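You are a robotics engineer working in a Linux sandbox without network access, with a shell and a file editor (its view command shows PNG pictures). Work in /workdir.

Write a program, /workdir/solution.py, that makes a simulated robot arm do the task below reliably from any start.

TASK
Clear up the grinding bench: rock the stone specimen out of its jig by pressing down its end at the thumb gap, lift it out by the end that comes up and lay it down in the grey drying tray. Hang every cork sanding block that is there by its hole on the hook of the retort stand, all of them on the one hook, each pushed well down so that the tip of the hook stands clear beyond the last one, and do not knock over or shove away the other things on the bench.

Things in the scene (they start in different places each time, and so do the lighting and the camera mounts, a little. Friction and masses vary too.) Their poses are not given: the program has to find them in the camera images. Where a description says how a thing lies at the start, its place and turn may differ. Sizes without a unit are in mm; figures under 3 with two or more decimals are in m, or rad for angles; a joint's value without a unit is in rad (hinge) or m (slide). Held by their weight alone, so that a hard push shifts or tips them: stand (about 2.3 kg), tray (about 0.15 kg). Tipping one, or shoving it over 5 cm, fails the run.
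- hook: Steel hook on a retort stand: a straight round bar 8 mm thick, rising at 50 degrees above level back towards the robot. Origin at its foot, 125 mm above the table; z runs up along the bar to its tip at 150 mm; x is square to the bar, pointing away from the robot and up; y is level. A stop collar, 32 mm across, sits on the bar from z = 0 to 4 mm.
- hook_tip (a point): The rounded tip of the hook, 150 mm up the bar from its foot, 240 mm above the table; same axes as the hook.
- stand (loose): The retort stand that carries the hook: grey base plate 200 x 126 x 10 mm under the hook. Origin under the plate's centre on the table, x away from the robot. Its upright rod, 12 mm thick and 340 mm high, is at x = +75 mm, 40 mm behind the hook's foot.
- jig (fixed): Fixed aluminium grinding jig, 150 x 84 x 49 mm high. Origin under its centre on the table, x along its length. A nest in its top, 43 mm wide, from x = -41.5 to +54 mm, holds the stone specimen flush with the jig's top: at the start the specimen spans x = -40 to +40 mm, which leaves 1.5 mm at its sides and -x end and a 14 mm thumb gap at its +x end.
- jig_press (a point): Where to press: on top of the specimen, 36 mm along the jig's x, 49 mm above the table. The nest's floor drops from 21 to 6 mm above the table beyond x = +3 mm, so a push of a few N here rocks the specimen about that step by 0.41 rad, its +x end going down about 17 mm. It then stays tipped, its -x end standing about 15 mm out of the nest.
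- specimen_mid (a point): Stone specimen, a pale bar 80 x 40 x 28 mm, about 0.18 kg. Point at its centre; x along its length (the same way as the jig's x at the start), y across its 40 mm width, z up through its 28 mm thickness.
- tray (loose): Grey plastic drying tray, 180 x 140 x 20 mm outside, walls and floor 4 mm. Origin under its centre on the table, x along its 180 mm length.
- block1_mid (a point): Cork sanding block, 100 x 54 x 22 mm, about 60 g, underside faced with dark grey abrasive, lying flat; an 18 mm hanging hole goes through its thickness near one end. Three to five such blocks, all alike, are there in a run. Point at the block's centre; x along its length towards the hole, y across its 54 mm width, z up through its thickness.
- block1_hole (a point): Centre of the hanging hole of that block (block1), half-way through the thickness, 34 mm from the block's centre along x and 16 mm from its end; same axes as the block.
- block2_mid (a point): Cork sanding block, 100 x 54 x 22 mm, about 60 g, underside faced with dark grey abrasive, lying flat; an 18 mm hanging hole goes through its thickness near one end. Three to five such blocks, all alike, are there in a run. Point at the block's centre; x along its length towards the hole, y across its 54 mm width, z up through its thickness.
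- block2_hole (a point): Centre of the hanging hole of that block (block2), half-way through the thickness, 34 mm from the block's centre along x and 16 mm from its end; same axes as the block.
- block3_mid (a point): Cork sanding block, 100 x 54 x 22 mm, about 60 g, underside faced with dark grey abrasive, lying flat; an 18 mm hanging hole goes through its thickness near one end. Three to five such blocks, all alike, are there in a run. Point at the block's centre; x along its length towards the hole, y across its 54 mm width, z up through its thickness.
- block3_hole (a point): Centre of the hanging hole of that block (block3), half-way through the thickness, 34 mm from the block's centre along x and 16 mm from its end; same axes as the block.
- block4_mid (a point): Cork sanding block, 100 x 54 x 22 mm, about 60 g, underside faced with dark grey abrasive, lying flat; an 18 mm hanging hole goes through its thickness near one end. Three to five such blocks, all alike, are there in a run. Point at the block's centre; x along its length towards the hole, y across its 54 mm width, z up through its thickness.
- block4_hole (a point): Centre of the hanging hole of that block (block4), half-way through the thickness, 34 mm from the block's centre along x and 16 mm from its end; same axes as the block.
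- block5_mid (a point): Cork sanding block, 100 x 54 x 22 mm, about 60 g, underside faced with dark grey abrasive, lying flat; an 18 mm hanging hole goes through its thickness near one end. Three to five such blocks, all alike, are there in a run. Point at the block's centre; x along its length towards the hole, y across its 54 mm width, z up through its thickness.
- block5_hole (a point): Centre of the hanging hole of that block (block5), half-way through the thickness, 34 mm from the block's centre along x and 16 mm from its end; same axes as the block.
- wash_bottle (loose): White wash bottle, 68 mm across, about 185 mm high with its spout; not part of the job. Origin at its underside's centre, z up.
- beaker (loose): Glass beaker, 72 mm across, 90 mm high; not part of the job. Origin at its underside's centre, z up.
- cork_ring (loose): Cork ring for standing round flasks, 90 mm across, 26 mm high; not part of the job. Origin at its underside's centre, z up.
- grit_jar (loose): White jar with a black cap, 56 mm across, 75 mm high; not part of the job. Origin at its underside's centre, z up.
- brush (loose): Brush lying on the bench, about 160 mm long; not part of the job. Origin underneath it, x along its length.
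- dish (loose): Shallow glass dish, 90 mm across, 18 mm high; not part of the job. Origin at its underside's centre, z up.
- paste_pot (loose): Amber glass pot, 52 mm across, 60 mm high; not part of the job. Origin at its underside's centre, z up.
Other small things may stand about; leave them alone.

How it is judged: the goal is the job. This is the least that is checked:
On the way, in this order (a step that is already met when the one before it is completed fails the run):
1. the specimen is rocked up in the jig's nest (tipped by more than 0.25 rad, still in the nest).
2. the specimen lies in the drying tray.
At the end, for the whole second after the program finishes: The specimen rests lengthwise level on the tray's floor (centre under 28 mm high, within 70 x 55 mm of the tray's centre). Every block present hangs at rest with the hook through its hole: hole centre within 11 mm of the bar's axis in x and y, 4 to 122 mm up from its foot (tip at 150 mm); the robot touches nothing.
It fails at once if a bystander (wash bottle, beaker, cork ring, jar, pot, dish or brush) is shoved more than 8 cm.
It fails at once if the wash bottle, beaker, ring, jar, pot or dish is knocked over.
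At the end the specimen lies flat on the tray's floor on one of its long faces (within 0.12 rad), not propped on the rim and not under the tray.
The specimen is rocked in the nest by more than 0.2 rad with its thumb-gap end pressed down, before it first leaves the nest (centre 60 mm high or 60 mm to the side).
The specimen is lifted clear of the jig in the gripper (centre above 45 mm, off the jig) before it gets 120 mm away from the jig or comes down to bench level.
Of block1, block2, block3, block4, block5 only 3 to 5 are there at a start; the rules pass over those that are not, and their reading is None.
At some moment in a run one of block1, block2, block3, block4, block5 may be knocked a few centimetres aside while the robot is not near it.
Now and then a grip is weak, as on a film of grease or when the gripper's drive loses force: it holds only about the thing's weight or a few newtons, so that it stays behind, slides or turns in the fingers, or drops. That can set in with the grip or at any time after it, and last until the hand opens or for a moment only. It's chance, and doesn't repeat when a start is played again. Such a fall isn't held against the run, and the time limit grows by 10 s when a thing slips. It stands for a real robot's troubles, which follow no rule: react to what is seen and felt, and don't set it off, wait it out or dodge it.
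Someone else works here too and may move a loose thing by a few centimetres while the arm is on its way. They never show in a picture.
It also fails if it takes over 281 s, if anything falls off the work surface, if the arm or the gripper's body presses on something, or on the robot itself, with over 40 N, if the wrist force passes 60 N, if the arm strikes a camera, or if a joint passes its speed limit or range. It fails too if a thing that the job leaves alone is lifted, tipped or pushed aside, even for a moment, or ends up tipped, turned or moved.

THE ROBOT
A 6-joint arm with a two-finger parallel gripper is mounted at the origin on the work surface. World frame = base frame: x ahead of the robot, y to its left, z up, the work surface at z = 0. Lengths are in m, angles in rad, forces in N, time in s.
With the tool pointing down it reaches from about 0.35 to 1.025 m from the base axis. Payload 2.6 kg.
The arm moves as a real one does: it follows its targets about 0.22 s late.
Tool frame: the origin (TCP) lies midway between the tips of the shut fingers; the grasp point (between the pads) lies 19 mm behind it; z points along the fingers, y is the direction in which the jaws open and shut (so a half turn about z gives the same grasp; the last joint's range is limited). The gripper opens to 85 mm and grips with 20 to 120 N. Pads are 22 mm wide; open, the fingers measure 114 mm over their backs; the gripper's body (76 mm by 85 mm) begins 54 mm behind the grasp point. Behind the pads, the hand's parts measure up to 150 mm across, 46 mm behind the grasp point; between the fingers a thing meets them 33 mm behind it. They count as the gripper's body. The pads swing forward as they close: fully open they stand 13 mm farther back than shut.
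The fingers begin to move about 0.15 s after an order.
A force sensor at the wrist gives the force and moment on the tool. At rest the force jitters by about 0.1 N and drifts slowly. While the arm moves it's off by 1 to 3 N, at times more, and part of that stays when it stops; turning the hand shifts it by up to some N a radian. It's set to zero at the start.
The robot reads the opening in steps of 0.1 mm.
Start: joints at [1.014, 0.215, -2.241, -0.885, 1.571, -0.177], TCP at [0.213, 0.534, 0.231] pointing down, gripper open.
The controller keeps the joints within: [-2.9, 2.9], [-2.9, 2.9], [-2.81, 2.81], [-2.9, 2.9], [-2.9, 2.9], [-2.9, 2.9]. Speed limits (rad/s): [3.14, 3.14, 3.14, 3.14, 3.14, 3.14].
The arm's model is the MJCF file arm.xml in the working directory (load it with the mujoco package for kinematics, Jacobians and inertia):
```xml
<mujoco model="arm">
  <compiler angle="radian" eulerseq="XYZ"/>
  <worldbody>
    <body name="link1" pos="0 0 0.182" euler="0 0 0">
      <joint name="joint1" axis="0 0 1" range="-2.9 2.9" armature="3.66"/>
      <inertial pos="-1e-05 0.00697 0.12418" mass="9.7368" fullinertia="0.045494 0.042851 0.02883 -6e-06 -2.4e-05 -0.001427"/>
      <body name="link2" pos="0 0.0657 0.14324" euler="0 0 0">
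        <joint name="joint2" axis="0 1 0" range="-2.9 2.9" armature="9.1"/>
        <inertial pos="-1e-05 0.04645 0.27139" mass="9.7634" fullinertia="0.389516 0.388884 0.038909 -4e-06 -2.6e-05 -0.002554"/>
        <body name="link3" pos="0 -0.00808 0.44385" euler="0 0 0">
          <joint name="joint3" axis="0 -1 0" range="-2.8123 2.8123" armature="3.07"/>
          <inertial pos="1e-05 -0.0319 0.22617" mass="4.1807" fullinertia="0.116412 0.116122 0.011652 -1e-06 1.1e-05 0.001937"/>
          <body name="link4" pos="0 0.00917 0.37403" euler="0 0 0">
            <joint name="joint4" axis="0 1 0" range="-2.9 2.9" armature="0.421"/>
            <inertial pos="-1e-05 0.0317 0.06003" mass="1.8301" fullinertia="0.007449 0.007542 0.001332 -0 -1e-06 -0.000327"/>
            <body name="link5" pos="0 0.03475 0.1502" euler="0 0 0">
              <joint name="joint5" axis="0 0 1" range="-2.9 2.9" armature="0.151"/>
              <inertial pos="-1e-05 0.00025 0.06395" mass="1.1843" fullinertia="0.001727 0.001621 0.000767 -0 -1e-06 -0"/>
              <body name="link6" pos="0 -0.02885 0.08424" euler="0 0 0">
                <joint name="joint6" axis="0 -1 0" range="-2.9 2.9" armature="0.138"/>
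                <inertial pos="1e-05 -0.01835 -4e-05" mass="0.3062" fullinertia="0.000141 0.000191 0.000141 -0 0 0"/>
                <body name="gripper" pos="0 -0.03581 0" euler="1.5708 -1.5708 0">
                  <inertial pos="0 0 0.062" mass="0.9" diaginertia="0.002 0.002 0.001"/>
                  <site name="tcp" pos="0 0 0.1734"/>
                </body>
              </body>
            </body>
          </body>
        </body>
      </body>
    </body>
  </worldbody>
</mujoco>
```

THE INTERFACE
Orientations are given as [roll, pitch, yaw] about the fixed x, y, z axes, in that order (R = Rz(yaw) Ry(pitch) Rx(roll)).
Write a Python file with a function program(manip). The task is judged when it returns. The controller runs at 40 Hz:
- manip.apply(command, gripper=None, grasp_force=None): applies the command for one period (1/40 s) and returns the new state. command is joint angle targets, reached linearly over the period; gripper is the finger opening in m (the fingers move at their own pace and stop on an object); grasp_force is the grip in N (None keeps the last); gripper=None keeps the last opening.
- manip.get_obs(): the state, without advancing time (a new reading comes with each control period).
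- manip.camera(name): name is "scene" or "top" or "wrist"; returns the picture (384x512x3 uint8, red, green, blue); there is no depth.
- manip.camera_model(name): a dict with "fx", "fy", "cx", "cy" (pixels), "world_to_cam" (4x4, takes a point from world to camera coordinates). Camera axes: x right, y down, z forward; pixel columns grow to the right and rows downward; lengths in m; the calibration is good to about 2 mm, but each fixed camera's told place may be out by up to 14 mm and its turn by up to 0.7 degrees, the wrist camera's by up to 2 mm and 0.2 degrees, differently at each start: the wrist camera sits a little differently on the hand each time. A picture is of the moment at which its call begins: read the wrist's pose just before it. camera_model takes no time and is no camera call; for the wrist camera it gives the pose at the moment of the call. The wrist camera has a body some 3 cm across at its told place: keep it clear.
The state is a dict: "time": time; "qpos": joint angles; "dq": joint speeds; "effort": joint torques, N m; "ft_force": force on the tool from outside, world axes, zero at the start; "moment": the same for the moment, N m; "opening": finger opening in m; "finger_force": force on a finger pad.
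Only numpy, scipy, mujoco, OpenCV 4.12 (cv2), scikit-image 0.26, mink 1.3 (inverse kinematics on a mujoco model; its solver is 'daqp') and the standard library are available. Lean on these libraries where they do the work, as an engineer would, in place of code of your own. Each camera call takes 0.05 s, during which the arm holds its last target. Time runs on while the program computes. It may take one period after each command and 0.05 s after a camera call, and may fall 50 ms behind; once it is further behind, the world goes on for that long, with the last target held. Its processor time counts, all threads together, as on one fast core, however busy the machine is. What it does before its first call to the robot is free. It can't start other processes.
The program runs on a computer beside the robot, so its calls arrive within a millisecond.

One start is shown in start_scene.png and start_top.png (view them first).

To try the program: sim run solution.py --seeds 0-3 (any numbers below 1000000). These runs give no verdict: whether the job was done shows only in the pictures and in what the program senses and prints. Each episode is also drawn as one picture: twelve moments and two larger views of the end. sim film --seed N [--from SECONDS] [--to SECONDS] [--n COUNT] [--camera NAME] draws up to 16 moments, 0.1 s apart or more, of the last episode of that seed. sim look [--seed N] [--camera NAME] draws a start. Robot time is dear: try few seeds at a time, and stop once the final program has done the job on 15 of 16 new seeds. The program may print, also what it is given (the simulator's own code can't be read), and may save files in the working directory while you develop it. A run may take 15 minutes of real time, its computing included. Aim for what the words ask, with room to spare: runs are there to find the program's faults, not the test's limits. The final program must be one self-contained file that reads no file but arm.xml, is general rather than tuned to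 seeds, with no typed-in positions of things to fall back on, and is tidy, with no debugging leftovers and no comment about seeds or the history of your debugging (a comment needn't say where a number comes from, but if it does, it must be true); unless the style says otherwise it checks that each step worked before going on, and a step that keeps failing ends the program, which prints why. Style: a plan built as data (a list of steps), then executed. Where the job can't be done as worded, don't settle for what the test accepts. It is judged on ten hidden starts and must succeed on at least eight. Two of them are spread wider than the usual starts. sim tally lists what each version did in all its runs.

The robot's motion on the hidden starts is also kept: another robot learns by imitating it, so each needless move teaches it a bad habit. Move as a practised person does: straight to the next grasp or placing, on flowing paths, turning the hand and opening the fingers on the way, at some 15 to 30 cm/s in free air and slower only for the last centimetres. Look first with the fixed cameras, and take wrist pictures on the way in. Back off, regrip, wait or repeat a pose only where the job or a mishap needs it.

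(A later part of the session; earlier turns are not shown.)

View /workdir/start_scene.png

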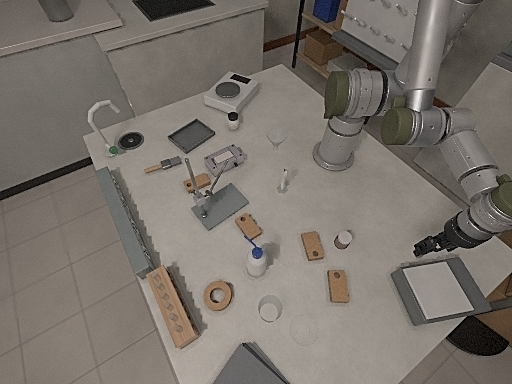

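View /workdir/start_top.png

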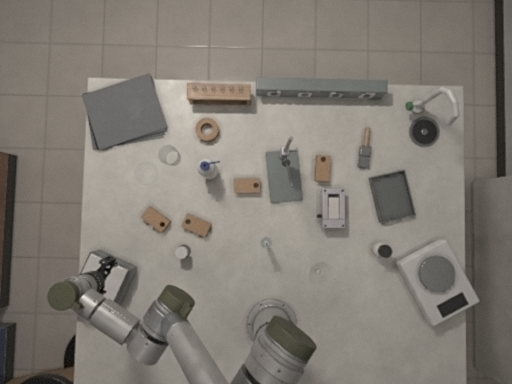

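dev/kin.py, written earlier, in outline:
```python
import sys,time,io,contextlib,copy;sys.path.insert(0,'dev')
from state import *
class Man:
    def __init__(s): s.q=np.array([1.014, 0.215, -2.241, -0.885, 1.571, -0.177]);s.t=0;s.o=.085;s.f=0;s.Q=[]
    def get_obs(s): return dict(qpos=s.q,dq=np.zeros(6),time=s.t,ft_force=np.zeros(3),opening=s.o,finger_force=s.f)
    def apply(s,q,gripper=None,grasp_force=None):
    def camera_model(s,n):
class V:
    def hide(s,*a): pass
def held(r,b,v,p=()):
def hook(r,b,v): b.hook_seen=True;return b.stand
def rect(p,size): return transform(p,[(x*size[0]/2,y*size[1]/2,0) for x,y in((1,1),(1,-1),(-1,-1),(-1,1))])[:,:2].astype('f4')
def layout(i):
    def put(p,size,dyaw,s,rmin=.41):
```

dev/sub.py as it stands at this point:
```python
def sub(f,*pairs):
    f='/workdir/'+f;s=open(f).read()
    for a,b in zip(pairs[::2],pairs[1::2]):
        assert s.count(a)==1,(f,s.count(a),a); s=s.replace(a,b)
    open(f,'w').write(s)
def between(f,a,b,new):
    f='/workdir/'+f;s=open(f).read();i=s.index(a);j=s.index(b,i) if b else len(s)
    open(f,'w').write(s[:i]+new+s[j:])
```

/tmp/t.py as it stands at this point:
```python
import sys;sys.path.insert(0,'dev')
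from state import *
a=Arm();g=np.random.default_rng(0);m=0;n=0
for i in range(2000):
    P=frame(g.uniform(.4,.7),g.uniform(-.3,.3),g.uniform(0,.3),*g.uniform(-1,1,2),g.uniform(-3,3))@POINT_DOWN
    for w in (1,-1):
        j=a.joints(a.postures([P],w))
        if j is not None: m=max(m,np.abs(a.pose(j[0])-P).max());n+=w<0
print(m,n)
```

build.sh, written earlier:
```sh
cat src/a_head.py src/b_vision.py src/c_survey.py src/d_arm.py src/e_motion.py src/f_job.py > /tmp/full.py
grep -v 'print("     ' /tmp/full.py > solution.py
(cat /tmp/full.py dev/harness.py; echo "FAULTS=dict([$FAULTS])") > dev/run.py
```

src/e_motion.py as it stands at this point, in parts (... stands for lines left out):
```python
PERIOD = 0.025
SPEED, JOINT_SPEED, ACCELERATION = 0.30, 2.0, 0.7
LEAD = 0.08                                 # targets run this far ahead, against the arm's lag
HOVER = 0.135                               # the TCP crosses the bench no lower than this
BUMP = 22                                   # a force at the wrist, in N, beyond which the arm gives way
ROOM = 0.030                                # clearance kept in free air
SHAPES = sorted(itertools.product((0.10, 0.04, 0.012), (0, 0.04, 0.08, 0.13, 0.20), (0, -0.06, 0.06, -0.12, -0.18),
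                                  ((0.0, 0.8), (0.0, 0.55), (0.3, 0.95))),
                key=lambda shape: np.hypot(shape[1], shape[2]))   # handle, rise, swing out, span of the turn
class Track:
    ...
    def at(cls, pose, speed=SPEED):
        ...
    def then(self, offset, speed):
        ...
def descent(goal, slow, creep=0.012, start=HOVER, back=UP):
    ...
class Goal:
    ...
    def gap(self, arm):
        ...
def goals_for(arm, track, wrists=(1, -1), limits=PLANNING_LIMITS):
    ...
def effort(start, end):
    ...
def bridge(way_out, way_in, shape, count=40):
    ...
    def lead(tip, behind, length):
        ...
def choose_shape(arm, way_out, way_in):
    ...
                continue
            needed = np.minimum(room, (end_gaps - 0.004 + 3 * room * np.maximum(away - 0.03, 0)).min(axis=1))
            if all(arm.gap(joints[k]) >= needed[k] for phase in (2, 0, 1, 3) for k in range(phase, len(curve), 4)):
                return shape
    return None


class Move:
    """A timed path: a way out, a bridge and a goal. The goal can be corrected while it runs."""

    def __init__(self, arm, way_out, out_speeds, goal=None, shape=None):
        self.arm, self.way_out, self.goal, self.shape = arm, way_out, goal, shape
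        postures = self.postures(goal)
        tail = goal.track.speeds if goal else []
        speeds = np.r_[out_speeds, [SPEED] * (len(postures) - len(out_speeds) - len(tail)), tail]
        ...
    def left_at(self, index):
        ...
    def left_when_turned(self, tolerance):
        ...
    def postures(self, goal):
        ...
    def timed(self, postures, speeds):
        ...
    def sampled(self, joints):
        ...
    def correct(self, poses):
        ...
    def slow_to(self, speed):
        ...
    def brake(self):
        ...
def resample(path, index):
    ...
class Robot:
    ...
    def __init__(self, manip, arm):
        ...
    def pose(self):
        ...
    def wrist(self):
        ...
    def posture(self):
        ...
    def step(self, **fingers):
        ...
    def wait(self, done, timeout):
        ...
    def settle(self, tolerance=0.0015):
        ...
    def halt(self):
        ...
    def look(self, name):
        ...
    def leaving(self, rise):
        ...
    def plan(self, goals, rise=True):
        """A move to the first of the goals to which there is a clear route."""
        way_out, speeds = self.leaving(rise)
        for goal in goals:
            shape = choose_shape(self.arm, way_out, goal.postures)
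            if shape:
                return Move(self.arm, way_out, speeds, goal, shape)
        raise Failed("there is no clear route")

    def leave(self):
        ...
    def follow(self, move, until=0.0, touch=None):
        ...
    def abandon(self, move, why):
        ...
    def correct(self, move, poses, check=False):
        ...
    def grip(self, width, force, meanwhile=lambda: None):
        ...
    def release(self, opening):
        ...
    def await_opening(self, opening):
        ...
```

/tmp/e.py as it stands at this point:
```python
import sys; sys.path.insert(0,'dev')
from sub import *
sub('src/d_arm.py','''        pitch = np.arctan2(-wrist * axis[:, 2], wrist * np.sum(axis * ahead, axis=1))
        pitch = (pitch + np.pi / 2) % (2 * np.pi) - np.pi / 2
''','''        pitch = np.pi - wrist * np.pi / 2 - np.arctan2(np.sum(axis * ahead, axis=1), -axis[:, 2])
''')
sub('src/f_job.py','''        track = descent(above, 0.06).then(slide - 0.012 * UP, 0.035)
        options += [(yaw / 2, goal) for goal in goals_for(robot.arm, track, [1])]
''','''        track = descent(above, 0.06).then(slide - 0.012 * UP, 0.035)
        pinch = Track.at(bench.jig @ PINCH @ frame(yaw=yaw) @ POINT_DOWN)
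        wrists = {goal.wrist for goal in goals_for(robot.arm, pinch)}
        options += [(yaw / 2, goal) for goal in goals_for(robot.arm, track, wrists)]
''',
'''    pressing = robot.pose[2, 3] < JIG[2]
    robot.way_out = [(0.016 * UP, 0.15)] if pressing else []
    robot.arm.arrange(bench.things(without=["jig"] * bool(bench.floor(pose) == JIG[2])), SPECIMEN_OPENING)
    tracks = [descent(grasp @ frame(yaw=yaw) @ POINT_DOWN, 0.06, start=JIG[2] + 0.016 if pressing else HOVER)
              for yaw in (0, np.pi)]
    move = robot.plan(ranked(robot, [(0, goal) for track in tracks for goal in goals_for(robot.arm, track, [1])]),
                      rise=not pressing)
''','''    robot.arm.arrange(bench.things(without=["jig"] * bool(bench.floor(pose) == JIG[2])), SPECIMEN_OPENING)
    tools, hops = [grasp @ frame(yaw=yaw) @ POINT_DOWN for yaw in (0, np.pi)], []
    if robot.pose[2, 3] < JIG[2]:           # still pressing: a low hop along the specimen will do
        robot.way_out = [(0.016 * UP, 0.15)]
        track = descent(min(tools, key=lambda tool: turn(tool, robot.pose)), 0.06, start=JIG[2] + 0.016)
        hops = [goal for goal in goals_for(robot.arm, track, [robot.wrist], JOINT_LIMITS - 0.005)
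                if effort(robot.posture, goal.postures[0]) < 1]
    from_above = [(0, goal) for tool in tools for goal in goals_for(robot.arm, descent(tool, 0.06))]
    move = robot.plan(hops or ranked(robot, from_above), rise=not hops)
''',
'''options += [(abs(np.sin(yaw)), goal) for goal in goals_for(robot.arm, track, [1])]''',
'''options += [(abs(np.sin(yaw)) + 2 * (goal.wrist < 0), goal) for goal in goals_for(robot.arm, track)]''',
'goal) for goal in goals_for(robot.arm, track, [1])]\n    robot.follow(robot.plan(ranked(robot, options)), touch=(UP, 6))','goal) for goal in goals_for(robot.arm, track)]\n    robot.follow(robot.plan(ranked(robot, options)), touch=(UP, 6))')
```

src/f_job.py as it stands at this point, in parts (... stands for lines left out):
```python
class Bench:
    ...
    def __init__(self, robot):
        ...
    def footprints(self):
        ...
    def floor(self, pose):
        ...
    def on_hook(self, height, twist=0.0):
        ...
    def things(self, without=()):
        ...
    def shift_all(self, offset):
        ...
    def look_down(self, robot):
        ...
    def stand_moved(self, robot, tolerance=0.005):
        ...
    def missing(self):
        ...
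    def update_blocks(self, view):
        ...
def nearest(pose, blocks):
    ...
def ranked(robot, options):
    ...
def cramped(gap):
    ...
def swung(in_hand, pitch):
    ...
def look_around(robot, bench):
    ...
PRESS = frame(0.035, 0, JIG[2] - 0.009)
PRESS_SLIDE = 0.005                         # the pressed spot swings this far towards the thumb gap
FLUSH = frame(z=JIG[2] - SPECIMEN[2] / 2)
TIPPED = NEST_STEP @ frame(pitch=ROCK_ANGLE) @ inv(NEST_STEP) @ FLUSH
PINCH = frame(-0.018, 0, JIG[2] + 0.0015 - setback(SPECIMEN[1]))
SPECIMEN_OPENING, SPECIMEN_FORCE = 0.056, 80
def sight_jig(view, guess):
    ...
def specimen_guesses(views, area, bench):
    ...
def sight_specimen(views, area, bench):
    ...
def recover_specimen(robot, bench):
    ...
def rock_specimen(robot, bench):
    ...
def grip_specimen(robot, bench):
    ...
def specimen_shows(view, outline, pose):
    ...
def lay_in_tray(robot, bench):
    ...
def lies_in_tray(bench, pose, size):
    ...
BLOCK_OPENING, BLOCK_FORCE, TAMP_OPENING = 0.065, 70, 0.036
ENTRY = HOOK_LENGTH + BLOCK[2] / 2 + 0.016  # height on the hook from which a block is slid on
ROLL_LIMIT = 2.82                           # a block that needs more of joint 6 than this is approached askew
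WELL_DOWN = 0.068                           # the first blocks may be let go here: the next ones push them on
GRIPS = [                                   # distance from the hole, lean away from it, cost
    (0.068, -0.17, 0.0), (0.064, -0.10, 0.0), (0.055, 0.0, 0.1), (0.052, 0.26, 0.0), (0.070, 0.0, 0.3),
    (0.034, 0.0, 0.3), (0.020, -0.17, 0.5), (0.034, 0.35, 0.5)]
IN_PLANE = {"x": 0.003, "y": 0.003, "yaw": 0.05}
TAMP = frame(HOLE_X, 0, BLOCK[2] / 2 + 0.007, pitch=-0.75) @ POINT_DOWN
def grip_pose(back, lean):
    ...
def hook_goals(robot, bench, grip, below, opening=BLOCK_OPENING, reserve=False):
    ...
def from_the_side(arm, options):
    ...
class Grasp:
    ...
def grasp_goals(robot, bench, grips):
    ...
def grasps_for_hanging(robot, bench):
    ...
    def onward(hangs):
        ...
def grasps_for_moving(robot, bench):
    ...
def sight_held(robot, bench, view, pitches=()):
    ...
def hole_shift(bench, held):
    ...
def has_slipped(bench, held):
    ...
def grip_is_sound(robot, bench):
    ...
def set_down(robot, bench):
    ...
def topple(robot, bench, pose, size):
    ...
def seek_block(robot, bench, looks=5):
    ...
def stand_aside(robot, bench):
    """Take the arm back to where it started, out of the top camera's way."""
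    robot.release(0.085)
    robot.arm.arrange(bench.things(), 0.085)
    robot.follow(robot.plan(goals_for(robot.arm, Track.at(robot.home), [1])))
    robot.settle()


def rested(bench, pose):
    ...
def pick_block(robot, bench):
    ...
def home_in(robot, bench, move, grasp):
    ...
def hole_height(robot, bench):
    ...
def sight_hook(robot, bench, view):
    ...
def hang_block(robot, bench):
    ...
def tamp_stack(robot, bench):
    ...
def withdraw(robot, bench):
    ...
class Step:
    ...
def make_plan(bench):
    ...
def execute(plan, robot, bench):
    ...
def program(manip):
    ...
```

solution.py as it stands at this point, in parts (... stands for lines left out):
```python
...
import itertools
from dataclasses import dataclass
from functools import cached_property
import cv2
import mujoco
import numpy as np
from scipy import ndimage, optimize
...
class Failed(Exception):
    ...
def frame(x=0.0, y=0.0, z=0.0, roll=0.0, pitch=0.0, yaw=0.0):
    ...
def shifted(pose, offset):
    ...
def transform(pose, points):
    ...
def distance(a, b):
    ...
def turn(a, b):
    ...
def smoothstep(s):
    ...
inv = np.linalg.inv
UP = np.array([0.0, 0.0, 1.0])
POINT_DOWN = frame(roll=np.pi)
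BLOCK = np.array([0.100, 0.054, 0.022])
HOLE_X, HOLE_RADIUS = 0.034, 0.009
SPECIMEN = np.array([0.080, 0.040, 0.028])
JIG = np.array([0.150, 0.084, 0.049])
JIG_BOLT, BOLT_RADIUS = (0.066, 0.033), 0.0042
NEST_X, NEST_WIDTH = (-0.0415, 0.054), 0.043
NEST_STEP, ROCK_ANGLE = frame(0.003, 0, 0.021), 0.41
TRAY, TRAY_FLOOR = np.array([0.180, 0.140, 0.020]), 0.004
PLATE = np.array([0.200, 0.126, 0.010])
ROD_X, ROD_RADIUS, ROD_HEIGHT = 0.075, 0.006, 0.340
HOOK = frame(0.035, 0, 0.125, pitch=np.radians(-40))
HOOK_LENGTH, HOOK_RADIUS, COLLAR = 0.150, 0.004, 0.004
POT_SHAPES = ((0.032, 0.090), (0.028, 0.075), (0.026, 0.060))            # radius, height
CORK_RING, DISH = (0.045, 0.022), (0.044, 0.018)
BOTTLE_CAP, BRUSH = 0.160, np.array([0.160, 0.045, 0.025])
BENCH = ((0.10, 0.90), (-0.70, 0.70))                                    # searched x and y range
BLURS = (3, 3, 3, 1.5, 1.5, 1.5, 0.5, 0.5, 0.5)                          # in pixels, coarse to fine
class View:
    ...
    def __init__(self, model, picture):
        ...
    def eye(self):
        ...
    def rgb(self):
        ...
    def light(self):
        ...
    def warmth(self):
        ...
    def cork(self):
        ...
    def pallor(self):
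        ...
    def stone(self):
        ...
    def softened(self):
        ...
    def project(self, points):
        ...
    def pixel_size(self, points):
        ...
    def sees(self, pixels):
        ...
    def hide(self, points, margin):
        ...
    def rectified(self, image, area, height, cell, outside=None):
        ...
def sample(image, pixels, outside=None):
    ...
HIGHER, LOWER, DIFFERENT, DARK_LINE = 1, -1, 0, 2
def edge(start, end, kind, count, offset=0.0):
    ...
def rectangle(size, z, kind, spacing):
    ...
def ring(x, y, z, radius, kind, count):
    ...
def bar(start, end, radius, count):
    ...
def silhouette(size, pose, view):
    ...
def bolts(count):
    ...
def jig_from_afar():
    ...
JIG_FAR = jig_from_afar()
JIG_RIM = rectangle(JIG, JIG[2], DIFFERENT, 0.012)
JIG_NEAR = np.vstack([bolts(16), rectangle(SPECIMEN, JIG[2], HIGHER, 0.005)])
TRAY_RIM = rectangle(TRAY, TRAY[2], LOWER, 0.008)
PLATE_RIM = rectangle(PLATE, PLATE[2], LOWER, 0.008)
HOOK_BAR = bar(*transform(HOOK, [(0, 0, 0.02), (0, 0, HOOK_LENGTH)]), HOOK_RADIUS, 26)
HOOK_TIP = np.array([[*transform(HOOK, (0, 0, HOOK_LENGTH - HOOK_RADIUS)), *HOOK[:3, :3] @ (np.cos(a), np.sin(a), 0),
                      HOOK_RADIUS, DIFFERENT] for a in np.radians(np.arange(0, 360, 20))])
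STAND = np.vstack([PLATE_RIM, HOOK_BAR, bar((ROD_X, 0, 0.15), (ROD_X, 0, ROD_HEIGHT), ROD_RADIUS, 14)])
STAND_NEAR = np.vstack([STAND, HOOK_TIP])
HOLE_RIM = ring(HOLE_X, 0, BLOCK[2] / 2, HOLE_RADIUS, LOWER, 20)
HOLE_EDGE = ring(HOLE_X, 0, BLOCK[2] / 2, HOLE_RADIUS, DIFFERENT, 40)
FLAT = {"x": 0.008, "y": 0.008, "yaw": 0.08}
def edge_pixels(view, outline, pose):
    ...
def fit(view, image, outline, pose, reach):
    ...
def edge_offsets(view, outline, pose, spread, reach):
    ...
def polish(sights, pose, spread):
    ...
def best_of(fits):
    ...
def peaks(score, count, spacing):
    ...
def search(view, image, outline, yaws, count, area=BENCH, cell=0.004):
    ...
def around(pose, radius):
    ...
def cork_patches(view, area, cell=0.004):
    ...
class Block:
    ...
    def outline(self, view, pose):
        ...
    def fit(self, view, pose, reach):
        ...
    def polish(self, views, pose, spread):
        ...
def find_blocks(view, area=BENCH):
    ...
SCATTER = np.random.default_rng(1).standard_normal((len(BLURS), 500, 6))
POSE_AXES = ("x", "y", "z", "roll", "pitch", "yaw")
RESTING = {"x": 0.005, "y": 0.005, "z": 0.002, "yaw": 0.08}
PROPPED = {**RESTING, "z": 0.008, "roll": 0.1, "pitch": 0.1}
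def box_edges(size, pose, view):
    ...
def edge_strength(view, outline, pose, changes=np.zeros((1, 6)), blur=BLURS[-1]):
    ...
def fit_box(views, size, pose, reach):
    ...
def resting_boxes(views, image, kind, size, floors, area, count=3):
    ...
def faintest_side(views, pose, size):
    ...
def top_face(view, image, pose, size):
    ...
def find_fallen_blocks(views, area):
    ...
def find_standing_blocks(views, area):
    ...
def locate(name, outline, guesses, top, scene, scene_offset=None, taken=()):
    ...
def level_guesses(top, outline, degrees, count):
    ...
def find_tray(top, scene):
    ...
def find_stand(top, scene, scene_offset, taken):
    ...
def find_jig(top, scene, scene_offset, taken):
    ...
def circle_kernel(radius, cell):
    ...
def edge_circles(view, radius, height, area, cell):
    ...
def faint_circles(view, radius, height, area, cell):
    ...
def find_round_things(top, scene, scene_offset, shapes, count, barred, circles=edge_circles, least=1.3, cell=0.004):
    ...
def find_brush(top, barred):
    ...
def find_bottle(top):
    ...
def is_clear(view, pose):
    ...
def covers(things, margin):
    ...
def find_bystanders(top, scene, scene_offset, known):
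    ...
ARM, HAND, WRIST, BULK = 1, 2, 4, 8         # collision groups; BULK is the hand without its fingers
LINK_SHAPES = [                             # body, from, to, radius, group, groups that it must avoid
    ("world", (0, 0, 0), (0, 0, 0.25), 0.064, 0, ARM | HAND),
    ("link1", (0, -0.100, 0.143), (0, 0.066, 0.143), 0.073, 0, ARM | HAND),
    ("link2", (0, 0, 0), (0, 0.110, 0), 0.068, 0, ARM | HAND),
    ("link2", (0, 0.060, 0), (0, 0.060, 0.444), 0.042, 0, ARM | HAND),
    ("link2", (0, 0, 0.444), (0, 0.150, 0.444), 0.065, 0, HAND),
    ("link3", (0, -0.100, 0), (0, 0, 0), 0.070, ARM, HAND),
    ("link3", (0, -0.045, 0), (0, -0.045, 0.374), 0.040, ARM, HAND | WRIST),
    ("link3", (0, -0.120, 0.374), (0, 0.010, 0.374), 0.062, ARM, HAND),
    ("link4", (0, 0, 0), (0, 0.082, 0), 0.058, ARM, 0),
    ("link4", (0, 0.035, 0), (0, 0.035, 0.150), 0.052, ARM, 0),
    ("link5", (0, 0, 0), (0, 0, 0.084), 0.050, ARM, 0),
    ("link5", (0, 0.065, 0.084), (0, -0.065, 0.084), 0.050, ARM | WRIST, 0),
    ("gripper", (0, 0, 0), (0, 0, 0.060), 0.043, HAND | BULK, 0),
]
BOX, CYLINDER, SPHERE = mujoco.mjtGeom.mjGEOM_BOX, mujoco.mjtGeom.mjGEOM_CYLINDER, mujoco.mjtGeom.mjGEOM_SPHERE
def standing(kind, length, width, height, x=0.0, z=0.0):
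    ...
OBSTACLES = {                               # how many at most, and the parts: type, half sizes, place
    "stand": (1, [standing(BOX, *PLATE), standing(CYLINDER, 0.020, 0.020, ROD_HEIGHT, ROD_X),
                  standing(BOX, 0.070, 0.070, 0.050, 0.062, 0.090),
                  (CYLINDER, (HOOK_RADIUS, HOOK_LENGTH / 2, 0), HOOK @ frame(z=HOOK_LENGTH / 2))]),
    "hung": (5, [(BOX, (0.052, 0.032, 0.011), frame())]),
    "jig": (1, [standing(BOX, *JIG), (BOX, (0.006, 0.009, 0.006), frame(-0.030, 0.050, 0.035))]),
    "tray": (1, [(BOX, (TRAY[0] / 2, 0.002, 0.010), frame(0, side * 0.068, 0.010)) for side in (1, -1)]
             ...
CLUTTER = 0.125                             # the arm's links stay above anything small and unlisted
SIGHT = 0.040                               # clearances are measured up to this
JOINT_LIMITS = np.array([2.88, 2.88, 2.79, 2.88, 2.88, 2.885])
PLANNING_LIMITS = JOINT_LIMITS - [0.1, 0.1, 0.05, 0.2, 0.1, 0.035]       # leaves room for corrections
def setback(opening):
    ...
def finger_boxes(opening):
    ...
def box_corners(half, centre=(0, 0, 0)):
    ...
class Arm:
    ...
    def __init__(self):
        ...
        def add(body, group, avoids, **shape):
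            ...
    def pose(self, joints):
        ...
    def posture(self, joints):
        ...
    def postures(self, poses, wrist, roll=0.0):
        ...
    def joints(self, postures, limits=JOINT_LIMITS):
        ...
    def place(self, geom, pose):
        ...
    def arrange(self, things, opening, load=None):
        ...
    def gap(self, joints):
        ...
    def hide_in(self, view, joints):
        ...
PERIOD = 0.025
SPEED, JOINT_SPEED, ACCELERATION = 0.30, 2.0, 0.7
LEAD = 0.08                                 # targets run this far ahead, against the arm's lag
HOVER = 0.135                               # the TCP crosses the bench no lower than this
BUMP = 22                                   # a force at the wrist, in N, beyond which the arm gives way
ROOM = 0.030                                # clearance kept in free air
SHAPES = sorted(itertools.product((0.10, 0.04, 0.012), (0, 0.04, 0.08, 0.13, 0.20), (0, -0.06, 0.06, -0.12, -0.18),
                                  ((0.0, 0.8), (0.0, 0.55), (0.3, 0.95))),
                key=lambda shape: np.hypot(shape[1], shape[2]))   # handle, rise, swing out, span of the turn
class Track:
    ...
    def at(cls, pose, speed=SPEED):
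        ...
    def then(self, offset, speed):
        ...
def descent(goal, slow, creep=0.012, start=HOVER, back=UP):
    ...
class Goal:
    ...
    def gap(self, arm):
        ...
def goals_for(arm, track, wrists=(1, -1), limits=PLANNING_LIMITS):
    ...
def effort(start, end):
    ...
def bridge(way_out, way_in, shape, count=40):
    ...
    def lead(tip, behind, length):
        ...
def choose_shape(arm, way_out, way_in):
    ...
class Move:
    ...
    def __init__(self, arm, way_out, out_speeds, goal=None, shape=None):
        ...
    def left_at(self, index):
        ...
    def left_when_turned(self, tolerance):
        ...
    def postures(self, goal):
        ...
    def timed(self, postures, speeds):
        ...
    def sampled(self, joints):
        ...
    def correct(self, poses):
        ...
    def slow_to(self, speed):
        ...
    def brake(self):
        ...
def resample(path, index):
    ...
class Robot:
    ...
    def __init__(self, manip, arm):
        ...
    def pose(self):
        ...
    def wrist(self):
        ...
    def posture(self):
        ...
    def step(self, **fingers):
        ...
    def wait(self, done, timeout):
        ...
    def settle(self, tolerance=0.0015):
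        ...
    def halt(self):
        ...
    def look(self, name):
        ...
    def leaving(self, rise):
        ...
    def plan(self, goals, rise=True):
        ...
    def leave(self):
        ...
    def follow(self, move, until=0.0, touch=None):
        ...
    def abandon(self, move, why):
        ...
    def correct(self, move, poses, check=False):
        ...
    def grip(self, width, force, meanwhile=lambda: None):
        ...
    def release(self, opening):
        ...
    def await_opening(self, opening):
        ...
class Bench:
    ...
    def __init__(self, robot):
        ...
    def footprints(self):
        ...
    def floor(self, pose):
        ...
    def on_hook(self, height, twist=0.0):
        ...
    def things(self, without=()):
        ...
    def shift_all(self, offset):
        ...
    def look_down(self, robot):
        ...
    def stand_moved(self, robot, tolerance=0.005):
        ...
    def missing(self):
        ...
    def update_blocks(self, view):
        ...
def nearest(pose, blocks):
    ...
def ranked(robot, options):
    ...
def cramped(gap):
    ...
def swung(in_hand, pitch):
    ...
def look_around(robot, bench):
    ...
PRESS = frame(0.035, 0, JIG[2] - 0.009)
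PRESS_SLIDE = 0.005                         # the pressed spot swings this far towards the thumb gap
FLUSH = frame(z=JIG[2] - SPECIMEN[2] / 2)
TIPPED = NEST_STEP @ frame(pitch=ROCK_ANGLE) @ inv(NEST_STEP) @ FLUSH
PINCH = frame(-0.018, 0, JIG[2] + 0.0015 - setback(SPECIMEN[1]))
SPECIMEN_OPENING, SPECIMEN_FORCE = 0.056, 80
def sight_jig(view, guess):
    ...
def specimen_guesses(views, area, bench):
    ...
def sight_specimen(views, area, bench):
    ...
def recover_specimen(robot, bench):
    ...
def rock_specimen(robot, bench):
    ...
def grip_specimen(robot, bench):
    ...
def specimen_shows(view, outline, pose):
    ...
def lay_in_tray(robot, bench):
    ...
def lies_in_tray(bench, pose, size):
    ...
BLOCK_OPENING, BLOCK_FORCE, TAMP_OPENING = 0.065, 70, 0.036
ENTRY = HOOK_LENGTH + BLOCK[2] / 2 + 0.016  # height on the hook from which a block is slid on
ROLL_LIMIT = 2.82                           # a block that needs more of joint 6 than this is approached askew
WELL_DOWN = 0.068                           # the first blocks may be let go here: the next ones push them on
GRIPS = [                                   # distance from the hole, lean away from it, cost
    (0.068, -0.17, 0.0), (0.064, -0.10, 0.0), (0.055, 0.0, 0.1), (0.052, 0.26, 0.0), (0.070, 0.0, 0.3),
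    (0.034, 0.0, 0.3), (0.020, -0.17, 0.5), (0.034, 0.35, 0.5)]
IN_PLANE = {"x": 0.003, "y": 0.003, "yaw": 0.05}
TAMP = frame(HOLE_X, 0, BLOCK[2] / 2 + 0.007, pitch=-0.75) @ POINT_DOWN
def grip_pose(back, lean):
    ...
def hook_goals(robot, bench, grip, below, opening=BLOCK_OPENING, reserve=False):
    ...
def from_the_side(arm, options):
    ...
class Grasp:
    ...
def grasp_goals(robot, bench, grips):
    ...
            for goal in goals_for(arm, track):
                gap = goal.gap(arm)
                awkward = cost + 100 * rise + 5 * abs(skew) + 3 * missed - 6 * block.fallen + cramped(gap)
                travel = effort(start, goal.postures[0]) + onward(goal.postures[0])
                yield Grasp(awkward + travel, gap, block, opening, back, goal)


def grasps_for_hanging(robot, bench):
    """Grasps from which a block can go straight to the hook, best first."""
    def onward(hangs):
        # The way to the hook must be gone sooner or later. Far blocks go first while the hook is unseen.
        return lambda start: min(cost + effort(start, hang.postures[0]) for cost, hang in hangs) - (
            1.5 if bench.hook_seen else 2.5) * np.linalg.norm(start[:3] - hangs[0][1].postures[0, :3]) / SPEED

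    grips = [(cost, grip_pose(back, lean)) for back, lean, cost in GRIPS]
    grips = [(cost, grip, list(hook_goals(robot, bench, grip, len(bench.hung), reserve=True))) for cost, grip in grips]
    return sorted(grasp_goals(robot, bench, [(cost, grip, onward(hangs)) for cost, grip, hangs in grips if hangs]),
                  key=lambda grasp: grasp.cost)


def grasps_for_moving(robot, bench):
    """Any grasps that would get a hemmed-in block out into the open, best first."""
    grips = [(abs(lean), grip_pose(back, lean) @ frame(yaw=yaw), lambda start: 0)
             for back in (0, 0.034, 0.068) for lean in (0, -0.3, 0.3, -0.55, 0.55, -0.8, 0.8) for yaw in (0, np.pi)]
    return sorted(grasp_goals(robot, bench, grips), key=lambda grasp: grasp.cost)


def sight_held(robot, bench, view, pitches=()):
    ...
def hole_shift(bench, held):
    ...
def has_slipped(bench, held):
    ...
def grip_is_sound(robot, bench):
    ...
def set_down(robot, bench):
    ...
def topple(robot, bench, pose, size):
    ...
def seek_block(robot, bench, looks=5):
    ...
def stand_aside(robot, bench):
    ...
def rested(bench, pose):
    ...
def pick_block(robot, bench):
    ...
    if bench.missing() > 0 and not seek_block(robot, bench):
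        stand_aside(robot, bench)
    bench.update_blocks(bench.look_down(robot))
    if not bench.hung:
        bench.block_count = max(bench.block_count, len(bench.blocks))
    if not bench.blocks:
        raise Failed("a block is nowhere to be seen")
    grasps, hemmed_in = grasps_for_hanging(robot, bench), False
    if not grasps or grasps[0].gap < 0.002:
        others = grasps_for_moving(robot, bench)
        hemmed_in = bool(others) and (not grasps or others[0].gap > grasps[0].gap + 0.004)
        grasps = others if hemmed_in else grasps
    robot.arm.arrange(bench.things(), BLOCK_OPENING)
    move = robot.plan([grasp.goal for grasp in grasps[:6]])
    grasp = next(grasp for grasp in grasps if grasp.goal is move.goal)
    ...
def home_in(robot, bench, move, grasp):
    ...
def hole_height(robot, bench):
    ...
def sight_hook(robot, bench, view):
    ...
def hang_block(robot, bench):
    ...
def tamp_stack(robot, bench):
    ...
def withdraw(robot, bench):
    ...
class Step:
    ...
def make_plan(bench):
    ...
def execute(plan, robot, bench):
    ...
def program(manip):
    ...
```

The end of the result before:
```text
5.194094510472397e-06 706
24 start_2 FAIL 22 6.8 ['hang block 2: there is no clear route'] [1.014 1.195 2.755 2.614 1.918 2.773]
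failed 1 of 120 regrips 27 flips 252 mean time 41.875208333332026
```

```bash
cd /workdir && export OMP_NUM_THREADS=1 OPENBLAS_NUM_THREADS=1; cat > dev/kwhy.py <<'EOF'
import sys;sys.path.insert(0,'dev')
from kin import *
_p=Robot.plan
def plan(r,goals,rise=True):
    try: return _p(r,goals,rise)
    except Failed:
        a=r.arm;wo,_=r.leaving(rise);print(len(goals),r.posture,wo[-1],why(a,a.joints(wo)[-1]),file=sys.stderr)
        for g in goals[:3]:
            print(' goal',g.postures[0],g.joints[0],why(a,g.joints[0]),file=sys.stderr)
            for shape in SHAPES[:1]+SHAPES[-1:]:
                c=bridge(wo,g.postures,shape);J=a.joints(c,np.full(6,9))
                print('  ',shape,None if J is None else (min((why(a,j) for j in J),key=lambda x:x[0]),np.abs(J).max(0)),c[:,2].min(),file=sys.stderr)
        sys.exit()
Robot.plan=plan
run(int(sys.argv[1]))
EOF
python dev/kwhy.py 24
```

```text
5 [ 0.436  0.097  0.001  4.748 -1.477  1.94 ] [ 0.436  0.097  0.085  4.748 -1.477  1.94 ] (np.float64(0.0204), ['stand', 'link3:49'])
 goal [ 0.455 -0.046  0.212  4.118 -1.664  2.769] [-0.374  0.418 -1.688  2.012 -1.664  2.769] (np.float64(0.016), ['stand', 'load'])
   (0.1, 0, 0, (0.0, 0.8)) ((np.float64(-0.0128), ['stand', 'link3:49']), array([0.375, 1.049, 1.737, 2.522, 1.664, 2.769])) 0.09000143287546877
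   (0.012, 0.2, -0.18, (0.3, 0.95)) ((np.float64(0.0008), ['stand', 'link3:49']), array([0.4  , 1.048, 1.722, 2.711, 1.664, 2.769])) 0.09059028929107867
 goal [ 0.456 -0.059  0.215  4.11  -1.66   2.542] [-0.398  0.415 -1.684  2.012 -1.66   2.542] (np.float64(0.016), ['stand', 'load'])
   (0.1, 0, 0, (0.0, 0.8)) ((np.float64(-0.0112), ['stand', 'link3:49']), array([0.399, 1.048, 1.737, 2.523, 1.66 , 2.542])) 0.09029551022535606
   (0.012, 0.2, -0.18, (0.3, 0.95)) ((np.float64(0.0003), ['stand', 'link3:49']), array([0.422, 1.048, 1.718, 2.714, 1.66 , 2.542])) 0.09059484054486677
 goal [ 0.459 -0.071  0.219  4.098 -1.656  2.318] [-0.419  0.411 -1.674  2.013 -1.656  2.318] (np.float64(0.016), ['stand', 'load'])
   (0.1, 0, 0, (0.0, 0.8)) ((np.float64(-0.0127), ['stand', 'link3:49']), array([0.42 , 1.048, 1.732, 2.524, 1.656, 2.318])) 0.09061343125432411
   (0.012, 0.2, -0.18, (0.3, 0.95)) ((np.float64(-0.0002), ['stand', 'link3:49']), array([0.441, 1.048, 1.707, 2.718, 1.656, 2.318])) 0.09060228991677177
```

```bash
cd /workdir && cat > /tmp/e.py <<'EOF'
import sys; sys.path.insert(0,'dev')
from sub import *
sub('src/e_motion.py','''class Move:
''','''def detours(arm, way_out):
    """A way out carried on to places high above the bench, from which other routes open up."""
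    bearing = np.arctan2(way_out[-1, 1], way_out[-1, 0])
    for aside, reach, height in itertools.product((0, 0.4, -0.4), (0.45, 0.35, 0.58), (0.30, 0.42)):
        via = np.r_[transform(frame(yaw=bearing + aside), (reach, 0, height)), way_out[-1, 3:]][None]
        joints = arm.joints(via)
        shape = joints is not None and arm.gap(joints[0]) > ROOM and choose_shape(arm, way_out, via)
        if shape:
            yield np.vstack([way_out, bridge(way_out, via, shape), via])


class Move:
''','''        for goal in goals:
            shape = choose_shape(self.arm, way_out, goal.postures)
            if shape:
                return Move(self.arm, way_out, speeds, goal, shape)
''','''        roundabout = ((detour, goal) for detour in detours(self.arm, way_out) for goal in goals[:3])
        for start, goal in itertools.chain(((way_out, goal) for goal in goals), roundabout):
            shape = choose_shape(self.arm, start, goal.postures)
            if shape:
                return Move(self.arm, start, speeds, goal, shape)
''')
sub('src/f_job.py','robot.plan(goals_for(robot.arm, Track.at(robot.home), [1]))','robot.plan(list(goals_for(robot.arm, Track.at(robot.home), [1])))')
sub('dev/kin.py',"def rect(","""_d=S.detours
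def det(*a):
    for x in _d(*a): print('0, detour');yield x
S.detours=det
def rect(""")
EOF
python /tmp/e.py; sh dev/build.sh; export OMP_NUM_THREADS=1 OPENBLAS_NUM_THREADS=1; python dev/kin.py l 24; python dev/kin.py 120 600
```

```text
24 start_2 FAIL 22 10.3 ['hang block 2: there is no clear route'] [1.014 1.195 2.755 2.614 1.918 2.751]
failed 1 of 1 regrips 0 flips 1 mean time 22.3249999999998
137 j137 FAIL 31 12.1 ['hang block 3: there is no clear route'] [1.014 1.298 2.731 2.705 2.26  2.705]
207 j207 OK 62 3.9 ['detour'] [1.016 1.014 2.76  2.263 2.195 2.632]
240 j240 FAIL 22 5.3 ['hang block 2: there is no clear route'] [1.014 1.254 2.688 2.689 1.944 2.761]
289 j289 FAIL 67 7.2 [] [1.014 1.272 2.73  2.623 1.843 2.848]
368 j368 FAIL 20 6.9 ['hang block 2: there is no clear route'] [1.029 1.166 2.706 2.591 1.879 2.722]
408 j408 OK 44 3.2 ['detour'] [1.014 1.283 2.688 2.665 1.954 2.843]
444 j444 OK 42 3.2 ['detour'] [1.014 1.231 2.697 2.622 1.98  2.83 ]
557 j557 FAIL 44 6.6 [] [1.014 0.9   2.62  1.395 1.571 2.81 ]
567 j567 OK 61 4.1 ['detour'] [1.077 1.191 2.716 2.604 2.171 2.835]
failed 5 of 480 regrips 95 flips 902 mean time 41.43697916666539
```

```bash
cd /workdir && export OMP_NUM_THREADS=1 OPENBLAS_NUM_THREADS=1; cat >> /tmp/e2.py <<'EOF'
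EOF
sed -i 's/        sys.exit()/        print([why(a,a.joints(wo[-1:]+[0,0,z,0,0,0],np.full(6,9))[0]) for z in np.arange(-.08,.3,.04)],file=sys.stderr);sys.exit()/' dev/kwhy.py; for i in 24 137 240 368; do python dev/kwhy.py $i 2>&1 | sed -n '1p;$p' | sed 's/np.float64//g'; done
cat > /tmp/t.py <<'EOF'
import sys;sys.path.insert(0,'dev')
from kin import *
for f in ('grasps_for_hanging','grasps_for_moving'):
    def w(r,b,f=f,g=getattr(S,f)):
        G=g(r,b);print(f,len(b.hung),len(G),[(round(x.cost,1),round(x.gap,4),x.block.pose[:2,3].round(2).tolist()) for x in G[:2]],file=sys.stderr);return G
    setattr(S,f,w)
for i in (289,557):
    n,l,t,c,Q,b=run(i);print(l[-1],b.stand[:2,3],np.arctan2(b.stand[1,0],b.stand[0,0]),[p[:2,3] for p in b.vacated])
EOF
python /tmp/t.py 2>&1 | sed 's/np.float64//g'
```

```text
5 [ 0.436  0.097  0.001  4.748 -1.477  1.94 ] [ 0.436  0.097  0.085  4.748 -1.477  1.94 ] ((0.0204), ['stand', 'link3:49'])
[((0.0204), ['stand', 'link3:49']), ((0.0204), ['stand', 'link3:49']), ((0.0204), ['stand', 'link3:49']), ((0.0204), ['stand', 'link3:49']), ((0.0205), ['stand', 'link3:49']), ((0.0151), ['link3:48', 'link5:53']), ((0.0076), ['link3:48', 'link5:53']), ((0.0046), ['link3:48', 'link5:53']), ((0.0026), ['link3:48', 'link5:53']), ((0.0006), ['link3:48', 'link5:53'])]
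5 [ 0.465  0.077  0.001  4.674 -1.663 -1.173] [ 0.465  0.077  0.085  4.674 -1.663 -1.173] ((0.0241), ['stand', 'link3:49'])
[((0.0241), ['stand', 'link3:49']), ((0.0241), ['stand', 'link3:49']), ((0.0241), ['stand', 'link3:49']), ((0.0241), ['stand', 'link3:49']), ((0.0263), ['stand', 'link3:49']), ((0.0178), ['link3:48', 'link5:53']), ((0.006), ['link3:48', 'link5:53']), ((-0.0039), ['link3:48', 'link5:53']), ((-0.0064), ['link3:48', 'link5:53']), ((-0.0043), ['link3:48', 'link5:53'])]
4 [ 0.446  0.072  0.002  4.8   -1.425  2.111] [ 0.446  0.072  0.085  4.8   -1.425  2.111] ((0.0157), ['stand', 'link3:49'])
[((0.0157), ['stand', 'link3:49']), ((0.0157), ['stand', 'link3:49']), ((0.0157), ['stand', 'link3:49']), ((0.0157), ['stand', 'link3:49']), ((0.0157), ['stand', 'link3:49']), ((0.0109), ['link3:48', 'link5:53']), ((0.0079), ['link3:48', 'link5:53']), ((0.005), ['link3:48', 'link5:53']), ((0.0021), ['link3:48', 'link5:53']), ((-0.001), ['link3:48', 'link5:53'])]
5 [ 0.428  0.145  0.001  4.722 -1.67  -1.669] [ 0.428  0.145  0.085  4.722 -1.67  -1.669] ((0.0197), ['stand', 'link3:49'])
[((0.0197), ['stand', 'link3:49']), ((0.0197), ['stand', 'link3:49']), ((0.0197), ['stand', 'link3:49']), ((0.0197), ['stand', 'link3:49']), ((0.0197), ['stand', 'link3:49']), ((0.0164), ['link3:48', 'link5:53']), ((0.0049), ['link3:48', 'link5:53']), ((-0.0047), ['link3:48', 'link5:53']), ((-0.0068), ['link3:48', 'link5:53']), ((-0.0046), ['link3:48', 'link5:53'])]
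grasps_for_hanging 0 34 [((7.7), 0.04, [0.56, -0.26]), ((7.7), (0.0235), [0.56, -0.26])]
grasps_for_hanging 1 26 [((13.2), (0.0022), [0.54, 0.32]), ((13.8), (0.0022), [0.54, 0.32])]
grasps_for_hanging 2 12 [((34.5), (-0.0013), [0.41, 0.34]), ((34.6), (-0.0032), [0.41, 0.34])]
grasps_for_moving 2 108 [((3.2), (0.0122), [0.41, 0.34]), ((3.7), (0.014), [0.41, 0.34])]
grasps_for_hanging 2 12 [((42.4), (-0.0235), [0.54, 0.32]), ((42.8), (-0.0232), [0.54, 0.32])]
grasps_for_moving 2 89 [((0.7), (0.0244), [0.54, 0.32]), ((1.1), (0.014), [0.54, 0.32])]
grasps_for_hanging 2 12 [((42.4), (-0.0235), [0.54, 0.32]), ((42.8), (-0.0232), [0.54, 0.32])]
grasps_for_moving 2 89 [((0.7), (0.0244), [0.54, 0.32]), ((1.1), (0.014), [0.54, 0.32])]
grasps_for_hanging 2 12 [((42.4), (-0.0235), [0.54, 0.32]), ((42.8), (-0.0232), [0.54, 0.32])]
grasps_for_moving 2 89 [((0.7), (0.0244), [0.54, 0.32]), ((1.1), (0.014), [0.54, 0.32])]
grasps_for_hanging 2 12 [((42.4), (-0.0235), [0.54, 0.32]), ((42.8), (-0.0232), [0.54, 0.32])]
grasps_for_moving 2 89 [((0.7), (0.0244), [0.54, 0.32]), ((1.1), (0.014), [0.54, 0.32])]
grasps_for_hanging 2 12 [((42.4), (-0.0235), [0.54, 0.32]), ((42.8), (-0.0232), [0.54, 0.32])]
grasps_for_moving 2 89 [((0.7), (0.0244), [0.54, 0.32]), ((1.1), (0.014), [0.54, 0.32])]
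grasps_for_hanging 2 12 [((42.4), (-0.0235), [0.54, 0.32]), ((42.8), (-0.0232), [0.54, 0.32])]
grasps_for_moving 2 89 [((0.7), (0.0244), [0.54, 0.32]), ((1.1), (0.014), [0.54, 0.32])]
grasps_for_hanging 2 12 [((42.4), (-0.0235), [0.54, 0.32]), ((42.8), (-0.0232), [0.54, 0.32])]
grasps_for_moving 2 89 [((0.7), (0.0244), [0.54, 0.32]), ((1.1), (0.014), [0.54, 0.32])]
grasps_for_hanging 0 0 []
grasps_for_moving 0 346 [((1.1), (0.0234), [0.41, 0.08]), ((1.1), (0.0223), [0.41, 0.08])]
grasps_for_hanging 0 0 []
grasps_for_moving 0 346 [((0.7), (0.0234), [0.41, 0.08]), ((0.8), (0.0223), [0.41, 0.08])]
grasps_for_hanging 0 0 []
grasps_for_moving 0 346 [((0.7), (0.0234), [0.41, 0.08]), ((0.8), (0.0223), [0.41, 0.08])]
grasps_for_hanging 0 0 []
grasps_for_moving 0 346 [((0.7), (0.0234), [0.41, 0.08]), ((0.8), (0.0223), [0.41, 0.08])]
grasps_for_hanging 0 0 []
grasps_for_moving 0 346 [((0.7), (0.0234), [0.41, 0.08]), ((0.8), (0.0223), [0.41, 0.08])]
grasps_for_hanging 0 0 []
grasps_for_moving 0 346 [((0.7), (0.0234), [0.41, 0.08]), ((0.8), (0.0223), [0.41, 0.08])]
grasps_for_hanging 0 0 []
grasps_for_moving 0 346 [((0.7), (0.0234), [0.41, 0.08]), ((0.8), (0.0223), [0.41, 0.08])]
grasps_for_hanging 0 0 []
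grasps_for_moving 0 346 [((0.7), (0.0234), [0.41, 0.08]), ((0.8), (0.0223), [0.41, 0.08])]
Giving up: cannot pick block 3. [0.598 0.059] -0.06229059566071646 [array([ 0.563, -0.262]), array([0.541, 0.318])]
Giving up: cannot pick block 1. [0.653 0.16 ] -0.33127216943423365 []
```

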